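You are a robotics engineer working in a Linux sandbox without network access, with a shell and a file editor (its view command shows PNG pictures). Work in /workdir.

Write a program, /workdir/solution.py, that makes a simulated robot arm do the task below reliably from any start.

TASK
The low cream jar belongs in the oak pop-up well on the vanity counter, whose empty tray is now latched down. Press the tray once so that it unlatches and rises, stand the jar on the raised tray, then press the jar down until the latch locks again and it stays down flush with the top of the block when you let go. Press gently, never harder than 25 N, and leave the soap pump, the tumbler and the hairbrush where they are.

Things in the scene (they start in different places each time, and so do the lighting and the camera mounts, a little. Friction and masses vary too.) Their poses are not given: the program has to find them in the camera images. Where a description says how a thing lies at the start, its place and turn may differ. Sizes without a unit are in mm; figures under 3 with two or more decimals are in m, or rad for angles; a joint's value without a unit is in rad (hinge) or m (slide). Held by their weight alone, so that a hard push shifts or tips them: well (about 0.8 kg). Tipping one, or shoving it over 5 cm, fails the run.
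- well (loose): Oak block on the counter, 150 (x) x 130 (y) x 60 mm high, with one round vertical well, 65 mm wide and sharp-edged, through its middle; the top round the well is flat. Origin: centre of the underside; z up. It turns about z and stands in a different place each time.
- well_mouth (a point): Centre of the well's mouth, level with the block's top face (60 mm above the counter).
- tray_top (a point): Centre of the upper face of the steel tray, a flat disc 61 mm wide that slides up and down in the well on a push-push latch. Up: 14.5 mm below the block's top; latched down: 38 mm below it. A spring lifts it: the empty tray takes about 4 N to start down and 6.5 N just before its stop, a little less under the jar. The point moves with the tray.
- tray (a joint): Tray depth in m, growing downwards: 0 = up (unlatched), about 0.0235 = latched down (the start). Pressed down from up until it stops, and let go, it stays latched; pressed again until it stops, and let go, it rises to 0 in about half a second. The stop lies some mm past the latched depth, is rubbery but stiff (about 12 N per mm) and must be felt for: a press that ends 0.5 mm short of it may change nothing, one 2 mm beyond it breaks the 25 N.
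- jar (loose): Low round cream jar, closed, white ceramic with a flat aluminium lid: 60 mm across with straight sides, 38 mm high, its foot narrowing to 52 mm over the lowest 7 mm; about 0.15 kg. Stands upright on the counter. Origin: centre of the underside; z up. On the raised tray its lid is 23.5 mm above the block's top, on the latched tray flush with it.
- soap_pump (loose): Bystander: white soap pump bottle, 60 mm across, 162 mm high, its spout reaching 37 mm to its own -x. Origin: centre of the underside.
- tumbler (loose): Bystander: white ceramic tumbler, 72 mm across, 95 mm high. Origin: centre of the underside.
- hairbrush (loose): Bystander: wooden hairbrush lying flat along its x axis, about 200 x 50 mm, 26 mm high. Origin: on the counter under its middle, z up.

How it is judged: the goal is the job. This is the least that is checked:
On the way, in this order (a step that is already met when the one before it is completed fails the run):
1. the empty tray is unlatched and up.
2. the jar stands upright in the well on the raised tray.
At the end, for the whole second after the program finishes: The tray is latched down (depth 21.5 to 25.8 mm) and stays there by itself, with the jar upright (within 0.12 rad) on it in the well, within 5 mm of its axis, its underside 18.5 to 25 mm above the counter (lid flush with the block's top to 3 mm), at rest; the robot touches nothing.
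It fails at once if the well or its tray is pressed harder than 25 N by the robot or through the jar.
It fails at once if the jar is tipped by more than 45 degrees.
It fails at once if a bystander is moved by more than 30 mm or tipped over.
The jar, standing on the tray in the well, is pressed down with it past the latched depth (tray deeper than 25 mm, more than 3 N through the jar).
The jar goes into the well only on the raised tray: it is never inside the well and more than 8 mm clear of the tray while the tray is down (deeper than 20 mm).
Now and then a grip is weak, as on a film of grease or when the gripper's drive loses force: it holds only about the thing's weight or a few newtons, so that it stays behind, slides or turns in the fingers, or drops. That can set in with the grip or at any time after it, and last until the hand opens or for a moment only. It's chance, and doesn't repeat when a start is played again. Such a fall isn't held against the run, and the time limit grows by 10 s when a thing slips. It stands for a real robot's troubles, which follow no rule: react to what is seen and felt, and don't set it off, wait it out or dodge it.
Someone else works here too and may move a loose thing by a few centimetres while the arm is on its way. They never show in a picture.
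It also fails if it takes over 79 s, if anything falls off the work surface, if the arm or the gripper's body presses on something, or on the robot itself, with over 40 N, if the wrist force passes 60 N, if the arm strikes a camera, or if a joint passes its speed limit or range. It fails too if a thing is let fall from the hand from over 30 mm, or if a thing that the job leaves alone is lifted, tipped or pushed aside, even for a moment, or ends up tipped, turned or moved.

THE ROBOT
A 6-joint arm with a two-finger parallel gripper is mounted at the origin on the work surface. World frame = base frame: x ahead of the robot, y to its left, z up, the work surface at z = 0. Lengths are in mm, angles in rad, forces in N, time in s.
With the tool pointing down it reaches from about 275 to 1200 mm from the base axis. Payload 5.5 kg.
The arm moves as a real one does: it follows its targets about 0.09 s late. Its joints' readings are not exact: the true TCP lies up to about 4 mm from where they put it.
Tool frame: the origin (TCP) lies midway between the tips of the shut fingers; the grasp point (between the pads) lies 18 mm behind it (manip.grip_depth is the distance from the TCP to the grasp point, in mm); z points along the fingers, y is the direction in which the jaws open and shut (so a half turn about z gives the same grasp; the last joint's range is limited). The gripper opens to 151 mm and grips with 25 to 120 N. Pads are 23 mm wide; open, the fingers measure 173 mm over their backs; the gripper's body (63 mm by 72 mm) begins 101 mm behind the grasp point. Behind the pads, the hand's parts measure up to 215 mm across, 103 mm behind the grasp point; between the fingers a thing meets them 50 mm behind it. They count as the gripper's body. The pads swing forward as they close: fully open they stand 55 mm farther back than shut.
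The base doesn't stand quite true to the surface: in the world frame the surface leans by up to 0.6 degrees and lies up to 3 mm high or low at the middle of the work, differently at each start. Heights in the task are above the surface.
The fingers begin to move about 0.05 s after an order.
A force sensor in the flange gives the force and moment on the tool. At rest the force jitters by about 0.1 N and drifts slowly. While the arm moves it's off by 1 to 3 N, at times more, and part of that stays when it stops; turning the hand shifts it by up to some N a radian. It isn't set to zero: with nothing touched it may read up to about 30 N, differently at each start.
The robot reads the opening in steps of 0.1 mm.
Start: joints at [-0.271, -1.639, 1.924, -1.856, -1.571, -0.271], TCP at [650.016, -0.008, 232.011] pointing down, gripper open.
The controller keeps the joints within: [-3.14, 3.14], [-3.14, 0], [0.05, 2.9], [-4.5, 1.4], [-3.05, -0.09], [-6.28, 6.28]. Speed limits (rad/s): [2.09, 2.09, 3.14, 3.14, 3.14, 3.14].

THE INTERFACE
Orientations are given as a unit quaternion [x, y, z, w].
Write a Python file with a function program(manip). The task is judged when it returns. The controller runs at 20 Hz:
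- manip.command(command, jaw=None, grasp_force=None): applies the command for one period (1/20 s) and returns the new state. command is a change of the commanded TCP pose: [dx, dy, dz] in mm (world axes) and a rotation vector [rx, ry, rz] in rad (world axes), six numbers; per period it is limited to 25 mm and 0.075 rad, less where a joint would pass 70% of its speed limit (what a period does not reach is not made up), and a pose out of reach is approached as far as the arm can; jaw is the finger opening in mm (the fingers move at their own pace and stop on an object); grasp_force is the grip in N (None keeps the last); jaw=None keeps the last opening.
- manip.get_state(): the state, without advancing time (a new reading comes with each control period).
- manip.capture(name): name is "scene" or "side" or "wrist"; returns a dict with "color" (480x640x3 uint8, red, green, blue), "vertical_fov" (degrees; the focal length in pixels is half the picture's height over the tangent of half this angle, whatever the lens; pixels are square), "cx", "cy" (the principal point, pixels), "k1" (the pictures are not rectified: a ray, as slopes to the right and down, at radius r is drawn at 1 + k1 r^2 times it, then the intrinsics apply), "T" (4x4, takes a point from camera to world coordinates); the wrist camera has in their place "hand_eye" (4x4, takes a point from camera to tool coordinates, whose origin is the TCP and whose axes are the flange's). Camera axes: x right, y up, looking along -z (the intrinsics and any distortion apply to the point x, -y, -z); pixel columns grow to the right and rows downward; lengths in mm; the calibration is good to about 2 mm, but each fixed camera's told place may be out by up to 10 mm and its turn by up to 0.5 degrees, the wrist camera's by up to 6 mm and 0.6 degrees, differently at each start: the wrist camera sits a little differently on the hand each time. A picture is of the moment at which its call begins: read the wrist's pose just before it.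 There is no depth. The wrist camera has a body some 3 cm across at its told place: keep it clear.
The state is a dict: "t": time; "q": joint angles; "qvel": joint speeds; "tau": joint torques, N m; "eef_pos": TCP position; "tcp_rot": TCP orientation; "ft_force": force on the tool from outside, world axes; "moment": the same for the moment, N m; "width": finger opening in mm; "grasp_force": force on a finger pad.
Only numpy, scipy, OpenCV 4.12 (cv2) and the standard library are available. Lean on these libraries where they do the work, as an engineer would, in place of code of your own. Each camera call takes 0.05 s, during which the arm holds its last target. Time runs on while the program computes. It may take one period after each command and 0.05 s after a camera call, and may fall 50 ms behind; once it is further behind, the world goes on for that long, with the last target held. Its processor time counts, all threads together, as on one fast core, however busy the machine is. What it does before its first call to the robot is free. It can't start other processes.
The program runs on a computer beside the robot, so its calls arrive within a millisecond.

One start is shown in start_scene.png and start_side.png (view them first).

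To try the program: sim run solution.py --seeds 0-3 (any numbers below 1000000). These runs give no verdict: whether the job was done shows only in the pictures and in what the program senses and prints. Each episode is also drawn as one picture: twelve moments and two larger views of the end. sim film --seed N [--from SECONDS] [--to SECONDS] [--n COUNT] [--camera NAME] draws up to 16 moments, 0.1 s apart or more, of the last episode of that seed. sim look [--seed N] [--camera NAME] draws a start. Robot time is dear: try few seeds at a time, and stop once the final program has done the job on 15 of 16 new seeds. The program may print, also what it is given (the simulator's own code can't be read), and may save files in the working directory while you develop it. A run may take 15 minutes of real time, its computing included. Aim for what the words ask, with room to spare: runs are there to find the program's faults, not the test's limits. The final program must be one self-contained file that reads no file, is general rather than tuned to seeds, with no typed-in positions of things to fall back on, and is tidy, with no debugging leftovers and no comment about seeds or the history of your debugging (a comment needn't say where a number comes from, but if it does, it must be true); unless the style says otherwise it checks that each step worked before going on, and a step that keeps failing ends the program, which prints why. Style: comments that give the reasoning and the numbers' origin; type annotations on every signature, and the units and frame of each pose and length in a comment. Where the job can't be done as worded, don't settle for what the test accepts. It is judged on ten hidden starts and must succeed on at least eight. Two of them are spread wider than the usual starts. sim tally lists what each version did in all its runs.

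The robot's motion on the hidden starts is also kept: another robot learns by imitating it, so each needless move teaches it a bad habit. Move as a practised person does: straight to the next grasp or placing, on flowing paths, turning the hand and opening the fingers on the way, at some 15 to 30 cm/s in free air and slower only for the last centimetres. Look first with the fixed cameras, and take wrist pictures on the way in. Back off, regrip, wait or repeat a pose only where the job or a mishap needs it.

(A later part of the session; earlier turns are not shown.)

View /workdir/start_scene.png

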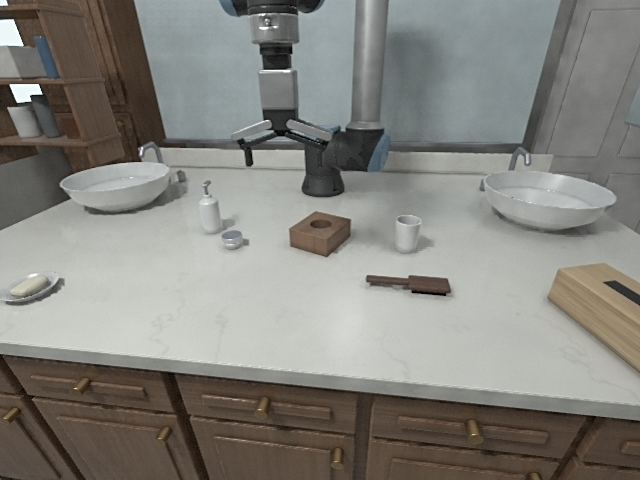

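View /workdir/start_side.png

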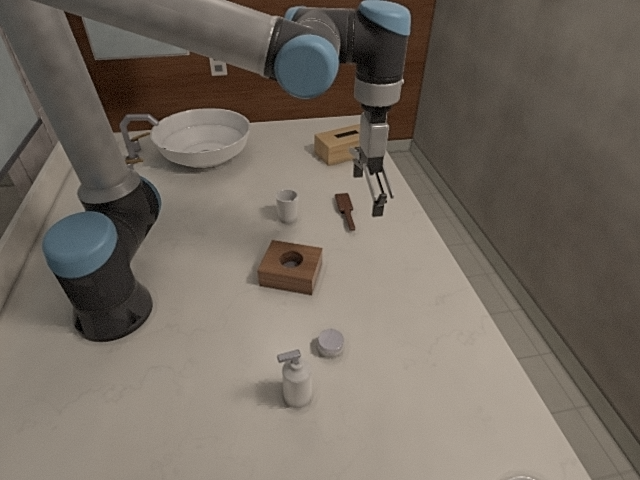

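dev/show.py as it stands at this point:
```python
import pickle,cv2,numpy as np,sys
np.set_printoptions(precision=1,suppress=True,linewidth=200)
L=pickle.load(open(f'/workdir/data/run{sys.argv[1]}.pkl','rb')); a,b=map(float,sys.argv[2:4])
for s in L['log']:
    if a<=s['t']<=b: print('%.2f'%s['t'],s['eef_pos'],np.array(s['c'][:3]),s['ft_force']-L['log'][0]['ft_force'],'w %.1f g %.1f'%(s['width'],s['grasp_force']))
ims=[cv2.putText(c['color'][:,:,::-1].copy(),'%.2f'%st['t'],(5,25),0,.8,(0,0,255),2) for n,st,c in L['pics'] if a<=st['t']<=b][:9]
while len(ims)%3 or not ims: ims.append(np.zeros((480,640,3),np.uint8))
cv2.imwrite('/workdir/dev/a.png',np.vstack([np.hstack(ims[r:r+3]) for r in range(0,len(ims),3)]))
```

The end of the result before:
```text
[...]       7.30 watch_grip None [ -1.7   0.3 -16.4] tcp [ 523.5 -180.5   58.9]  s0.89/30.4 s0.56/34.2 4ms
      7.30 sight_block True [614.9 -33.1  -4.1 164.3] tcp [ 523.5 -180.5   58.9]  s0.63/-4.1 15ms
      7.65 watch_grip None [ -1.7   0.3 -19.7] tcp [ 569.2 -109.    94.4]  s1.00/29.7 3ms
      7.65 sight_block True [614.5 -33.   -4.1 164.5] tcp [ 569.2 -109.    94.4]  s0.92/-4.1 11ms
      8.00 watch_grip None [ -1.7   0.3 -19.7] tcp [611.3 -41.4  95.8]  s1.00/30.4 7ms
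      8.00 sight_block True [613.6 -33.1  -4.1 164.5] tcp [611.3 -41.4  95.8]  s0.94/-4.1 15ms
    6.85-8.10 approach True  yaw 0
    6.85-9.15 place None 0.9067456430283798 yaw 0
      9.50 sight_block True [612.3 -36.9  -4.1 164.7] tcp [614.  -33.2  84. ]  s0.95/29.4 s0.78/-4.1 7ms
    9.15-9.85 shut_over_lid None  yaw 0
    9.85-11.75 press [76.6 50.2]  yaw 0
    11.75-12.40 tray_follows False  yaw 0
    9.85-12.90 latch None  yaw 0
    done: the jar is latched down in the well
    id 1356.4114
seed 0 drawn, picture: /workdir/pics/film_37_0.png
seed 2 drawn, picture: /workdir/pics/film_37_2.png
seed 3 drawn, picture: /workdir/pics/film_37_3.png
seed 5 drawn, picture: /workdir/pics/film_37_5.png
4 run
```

```bash
cd /workdir; python3 dev/show.py 3 7.1 10; cp dev/a.png dev/b.png; python3 dev/show.py 2 8.5 10 | cut -c1-100; python3 dev/show.py 5 5.3 9.6 | awk '$1>8.1'
```

View /workdir/dev/b.png

View /workdir/dev/a.png

```text
7.11 [ 485.9 -166.5   11.6] [0. 0. 0.] [-1.4  0.2 -0.8] w 85.9 g 0.0
7.16 [ 485.9 -166.5   11.1] [0. 0. 0.] [-1.4  0.  -0.4] w 79.7 g 0.0
7.21 [ 486.  -166.6   11. ] [0. 0. 0.] [-1.4  0.3 -0.2] w 71.6 g 0.0
7.26 [ 486.1 -166.7   11.1] [0. 0. 0.] [-1.3  0.  -0.4] w 63.6 g 0.0
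7.31 [ 486.5 -166.9   11.4] [0. 0. 0.] [ 1.1 -1.5 10.1] w 57.9 g 41.4
7.41 [ 486.6 -167.1   11.7] [0.  0.  1.5] [-0.8 -0.1  1.5] w 57.9 g 41.8
7.46 [ 486.2 -166.7   12.2] [0.  0.  4.4] [-2.   0.3 -3.7] w 57.8 g 42.6
7.51 [ 485.8 -166.4   14.7] [-0.   0.   6.9] [-1.1  0.3 -4.6] w 57.8 g 42.6
7.56 [ 485.6 -166.3   19.7] [-0.2  1.1  9. ] [-1.  -0.7 -4.2] w 57.8 g 42.6
7.61 [ 485.5 -165.7   27.2] [-0.6  2.8 10.4] [-1.8 -0.8 -3.3] w 57.8 g 42.6
7.66 [ 485.2 -163.9   36.6] [-1.   4.6 11. ] [-1.9 -1.8 -3.1] w 57.8 g 42.6
7.71 [ 484.6 -160.5   47.1] [-1.4  6.2 10.9] [-1.3 -1.6 -2.2] w 57.8 g 42.6
7.76 [ 483.6 -155.5   58. ] [-1.8  7.8 10. ] [-1.8 -1.5 -1.5] w 57.8 g 42.6
7.81 [ 482.3 -148.8   68.5] [-2.1  9.2  8.3] [-1.8 -3.1 -0.3] w 57.8 g 42.6
7.86 [ 480.5 -140.6   77.8] [-2.4 10.5  6. ] [-1.8 -2.2  0. ] w 57.8 g 42.6
7.91 [ 478.5 -131.    85.3] [-2.6 11.6  3.3] [-2.  -1.1  0.9] w 57.8 g 42.6
7.96 [ 476.1 -119.9   90.4] [-4.3 19.1  0.6] [-1.2 -4.3  1. ] w 57.8 g 42.6
8.06 [470.4 -95.9  93.4] [-4.6 20.5  0.8] [-0.6 -6.  -2.5] w 57.8 g 42.6
8.11 [467.6 -83.4  94. ] [-3.1 14.1  1.4] [-0.6 -1.6 -0.4] w 57.8 g 42.6
8.16 [464.2 -68.5  95. ] [-3.1 14.2  2. ] [-2.  -0.2 -2. ] w 57.8 g 42.6
8.21 [460.8 -53.9  96.4] [-3.1 14.   2.3] [-2.9 -0.3 -2.8] w 57.8 g 42.6
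8.26 [457.7 -39.7  98.4] [-3.  13.6  2.4] [-3.1  1.1 -1.5] w 57.8 g 42.6
8.31 [454.6 -25.6 100.8] [-4.3 19.2  3.3] [-1.4 -2.7 -1.6] w 57.8 g 42.6
8.41 [449.   -0.4 105.2] [-3.8 17.1  3.3] [-0.9 -4.6 -2.3] w 57.8 g 42.6
8.46 [446.6  10.4 107.3] [-2.2  9.9  2.3] [-1.2  0.5 -1.3] w 57.8 g 42.6
8.51 [444.   21.8 109.6] [-1.9  8.5  2.3] [-1.1  1.3 -1.3] w 57.8 g 42.6
8.56 [441.8  31.6 112. ] [-1.6  7.   2.6] [-0.8  1.4 -2. ] w 57.8 g 42.6
8.61 [439.9  39.6 114.4] [-1.2  5.4  2.7] [-1.5  1.3 -1.9] w 57.8 g 42.6
8.66 [438.4  46.1 117. ] [-1.1  4.9  3.7] [-1.7  1.4 -2. ] w 57.8 g 42.6
8.76 [436.8  53.8 122. ] [-0.3  0.9  2.6] [-1.5  1.2 -1.8] w 57.8 g 42.6
8.81 [436.4  55.  123.6] [-0.1 -0.3 -0.6] [-1.8  0.5 -0.9] w 57.8 g 42.6
8.86 [436.4  55.3 124.3] [-0.1 -0.2 -3.7] [-1.4  0.3  0.2] w 57.8 g 42.6
8.91 [436.5  55.1 122.7] [-0.  -0.  -4.9] [-1.5 -0.1  0.1] w 57.8 g 42.6
8.96 [436.4  55.  118.9] [ 0.   0.  -5.9] [-0.8  0.1 -0.3] w 57.8 g 42.6
9.01 [436.3  55.  113.8] [ 0.   0.  -3.8] [-0.8 -0.1 -1.8] w 57.8 g 42.6
9.06 [436.   55.1 109. ] [ 0.   0.  -1.7] [-1.3  0.9 -2.9] w 57.8 g 42.6
9.11 [435.7  55.1 105.8] [ 0.   0.  -1.5] [-1.3  0.5 -2.5] w 57.8 g 42.6
9.16 [435.7  55.1 103.8] [ 0.   0.  -1.5] [-1.4  0.2 -1.5] w 57.8 g 42.6
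9.21 [435.8  55.1 102.3] [ 0.   0.  -1.5] [-1.7  0.2 -1. ] w 57.8 g 42.6
9.26 [435.9  55.1 100.9] [ 0.   0.  -1.5] [-1.8  0.3 -1. ] w 57.8 g 42.6
9.31 [435.9  55.1  99.4] [ 0.   0.  -1.5] [-1.9  0.1 -1. ] w 57.8 g 42.6
9.36 [435.9  55.1  97.9] [ 0.   0.  -1.5] [-1.8  0.3 -1.1] w 57.8 g 42.6
9.41 [436.   55.1  96.4] [ 0.   0.  -1.5] [-1.7  0.3 -1.3] w 57.8 g 42.6
9.46 [436.   55.1  94.9] [ 0.   0.  -1.5] [-1.8  0.1 -1.1] w 57.8 g 42.6
9.51 [436.   55.1  93.4] [ 0.   0.  -1.5] [-1.   0.1 -0.9] w 57.8 g 42.6
9.56 [436.   55.1  91.9] [ 0.   0.  -1.5] [-1.3 -0.3 -0.6] w 57.8 g 42.6
9.61 [436.   55.1  90.4] [ 0.   0.  -1.5] [-1.7  0.1 -1.1] w 57.8 g 42.6
9.66 [436.   55.1  88.9] [ 0.   0.  -1.5] [-1.5  0.3 -1.1] w 57.8 g 42.6
9.71 [436.   55.1  87.4] [ 0.   0.  -1.5] [-1.8  0.  -1. ] w 57.8 g 42.6
9.76 [435.9  55.1  86. ] [0. 0. 0.] [-1.3  0.2 -1.4] w 57.8 g 42.6
9.81 [435.9  55.1  85.2] [0. 0. 0.] [-1.6  0.2 -0.2] w 64.2 g 0.0
9.86 [435.9  55.1  85.1] [-0.1  0.1  1.4] [-1.8  0.2 -0.4] w 72.1 g 0.0
9.96 [435.9  55.1  86.3] [-0.1  0.1  2.7] [-1.4  0.  -1. ] w 59.5 g 0.0
8.57 [425.8 -41.8  95. ] [-0.4  1.5  0. ] [-0.7  0.3 -2.8] w 57.8 g 42.8
8.62 [425.6 -40.3  95. ] [-0.2 -0.4 -1.4] [-0.8  0.3 -1.3] w 57.8 g 42.8
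8.68 [425.4 -39.9  94.2] [-0.1 -0.3 -3.8] [-0.6  0.4 -0.2] w 57.8 g 42.8
8.72 [425.4 -40.1  91.9] [-0.  -0.1 -4.9] [ 0.1 -0.5 -1.1] w 57.8 g 42.8
8.78 [425.4 -40.3  88. ] [ 0.   0.  -5.9] [-0.7 -0.7 -0.7] w 57.8 g 42.8
8.82 [425.3 -40.3  82.9] [ 0.   0.  -3.8] [-0.7 -0.6 -2. ] w 57.8 g 42.8
8.88 [425.  -40.2  78.1] [ 0.   0.  -1.7] [-0.5 -0.4 -3.5] w 57.8 g 42.8
8.93 [424.8 -40.1  74.9] [ 0.   0.  -1.5] [-1. -0. -3.] w 57.8 g 42.8
8.97 [424.8 -40.1  73. ] [ 0.   0.  -1.5] [-0.6 -0.3 -1.9] w 57.8 g 42.8
9.03 [424.9 -40.2  71.4] [ 0.   0.  -1.5] [-1.2 -0.5 -1.7] w 57.8 g 42.8
9.07 [424.9 -40.2  70. ] [ 0.   0.  -1.5] [-1.1 -0.1 -1.5] w 57.8 g 42.8
9.12 [425.  -40.2  68.5] [ 0.   0.  -1.5] [-0.5 -0.6 -1.7] w 57.8 g 42.8
9.18 [425.  -40.3  67. ] [ 0.   0.  -1.5] [-0.7 -0.3 -1.9] w 57.8 g 42.8
9.22 [425.  -40.3  65.5] [ 0.   0.  -1.5] [-0.3 -0.4 -2.4] w 57.8 g 42.8
9.28 [425.  -40.3  64. ] [ 0.   0.  -1.5] [-0.4 -0.4 -2. ] w 57.8 g 42.8
9.32 [425.  -40.3  62.5] [ 0.   0.  -1.5] [-0.4 -0.2 -1.6] w 57.8 g 42.8
9.38 [425.  -40.3  61. ] [ 0.   0.  -1.5] [-0.8 -0.1 -1.4] w 57.8 g 42.8
9.43 [425.1 -40.3  59.6] [ 0.   0.  -1.5] [-1.5  0.4  2.7] w 57.8 g 43.1
9.47 [425.2 -40.3  58.3] [0. 0. 0.] [-0.8  0.2  1.7] w 57.8 g 43.1
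9.53 [425.1 -40.3  57.5] [0. 0. 0.] [-1.2 -0.6 -0. ] w 64.1 g 0.0
9.57 [425.  -40.3  57.3] [ 0.  -0.   1.5] [-1.  -0.5 -0.2] w 72.1 g 0.0
9.62 [424.9 -40.2  58. ] [ 0.  -0.   4.2] [-1.1 -0.6 -0.9] w 75.8 g 0.0
9.68 [424.8 -40.2  60.6] [ 0.1 -0.   6.2] [-0.8  0.1 -1.7] w 75.9 g 0.0
9.72 [424.8 -40.1  65.3] [ 0.1 -0.   7.2] [-0.4 -0.7 -1.8] w 75.9 g 0.0
9.78 [425.  -40.2  71.6] [ 0.1 -0.   6.9] [-0.9 -0.8 -1. ] w 75.9 g 0.0
9.82 [425.2 -40.3  78.5] [ 0.1 -0.   5.5] [-0.3 -0.7 -0.4] w 75.9 g 0.0
9.88 [425.5 -40.4  84.8] [ 0.  -0.   3.2] [-1.   0.   0.6] w 75.9 g 0.0
9.97 [426.  -40.7  91.5] [ 0.9 -0.6  0.5] [-0.7 -0.5  0.8] w 61.6 g 0.0
8.15 [615.8 -33.6  96.9] [-0.4 -0.  -1.3] [-0.1 -0.1 -1.2] w 57.6 g 42.8
8.20 [615.7 -33.4  96.5] [-0.2 -0.  -3.8] [-0.7 -0.2 -0.3] w 57.6 g 42.8
8.25 [615.7 -33.4  94.3] [-0.  -0.  -4.9] [-0.2  0.3 -0.1] w 57.6 g 42.8
8.30 [615.6 -33.4  90.4] [ 0.   0.  -5.9] [-0.1 -0.  -0.1] w 57.6 g 42.8
8.35 [615.4 -33.4  85.3] [ 0.   0.  -3.8] [ 0.4 -0.3 -1.9] w 57.6 g 42.8
8.40 [615.1 -33.3  80.5] [ 0.   0.  -1.7] [-0.1 -0.2 -3.8] w 57.6 g 42.8
8.45 [614.8 -33.3  77.2] [ 0.   0.  -1.5] [-0.1 -0.1 -2.8] w 57.6 g 42.8
8.50 [614.9 -33.3  75.3] [ 0.   0.  -1.5] [-0.2 -0.2 -1.8] w 57.6 g 42.8
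8.55 [615.  -33.3  73.7] [ 0.   0.  -1.5] [ 0.1  0.1 -1.6] w 57.6 g 42.8
8.60 [615.  -33.4  72.3] [ 0.   0.  -1.5] [-0.2  0.3 -1.3] w 57.6 g 42.8
8.65 [615.1 -33.4  70.8] [ 0.   0.  -1.5] [ 0.2 -0.1 -1.5] w 57.6 g 42.8
8.70 [615.1 -33.4  69.4] [ 0.   0.  -1.5] [ 0.4 -0.6 -1.5] w 57.6 g 42.8
8.75 [615.1 -33.4  67.9] [ 0.   0.  -1.5] [ 0.2 -0.5 -1.5] w 57.6 g 42.8
8.80 [615.1 -33.4  66.4] [ 0.   0.  -1.5] [-0.  -0.1 -1.5] w 57.6 g 42.8
8.85 [615.1 -33.4  64.9] [ 0.   0.  -1.5] [-0.2 -0.7 -1.3] w 57.6 g 42.8
8.90 [615.1 -33.4  63.4] [ 0.   0.  -1.5] [-0.1 -0.5 -1.4] w 57.6 g 42.8
8.95 [615.1 -33.4  61.9] [ 0.   0.  -1.5] [-0.4 -0.  -1.3] w 57.6 g 42.8
9.00 [615.1 -33.4  60.4] [ 0.   0.  -1.5] [-0.3 -0.6 -1.6] w 57.6 g 42.8
9.05 [615.1 -33.4  58.9] [ 0.   0.  -1.5] [-1.   0.2  2.1] w 57.6 g 43.1
9.10 [615.3 -33.4  57.6] [0. 0. 0.] [-1.2 -0.1  2. ] w 57.6 g 43.1
9.15 [615.2 -33.4  56.8] [0. 0. 0.] [-0.3 -0.2  0.5] w 64.1 g 0.0
9.20 [615.1 -33.4  56.6] [-0.1  0.   1.5] [ 0.1 -0.3  0. ] w 71.9 g 0.0
9.25 [615.  -33.4  57.4] [-0.2  0.   4.2] [-0.  -0.4 -0.9] w 75.8 g 0.0
9.30 [614.7 -33.3  59.9] [-0.3  0.1  6.2] [-0.2 -0.6 -1.6] w 75.9 g 0.0
9.35 [614.4 -33.3  64.6] [-0.4  0.1  7.1] [ 0.5  0.2 -1.2] w 75.9 g 0.0
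9.40 [614.2 -33.2  70.9] [-0.3  0.1  6.9] [ 0.1  0.1 -1.4] w 75.9 g 0.0
9.45 [614.1 -33.2  77.7] [-0.3  0.1  5.4] [-0.7 -0.1 -0. ] w 75.9 g 0.0
9.50 [614.  -33.2  84. ] [-0.2  0.   3.1] [-0.4 -0.9  0.9] w 75.9 g 0.0
9.60 [614.1 -33.3  90.7] [-0.3 -0.9  0.5] [ 0.2 -0.3  1.1] w 61.6 g 0.0
```

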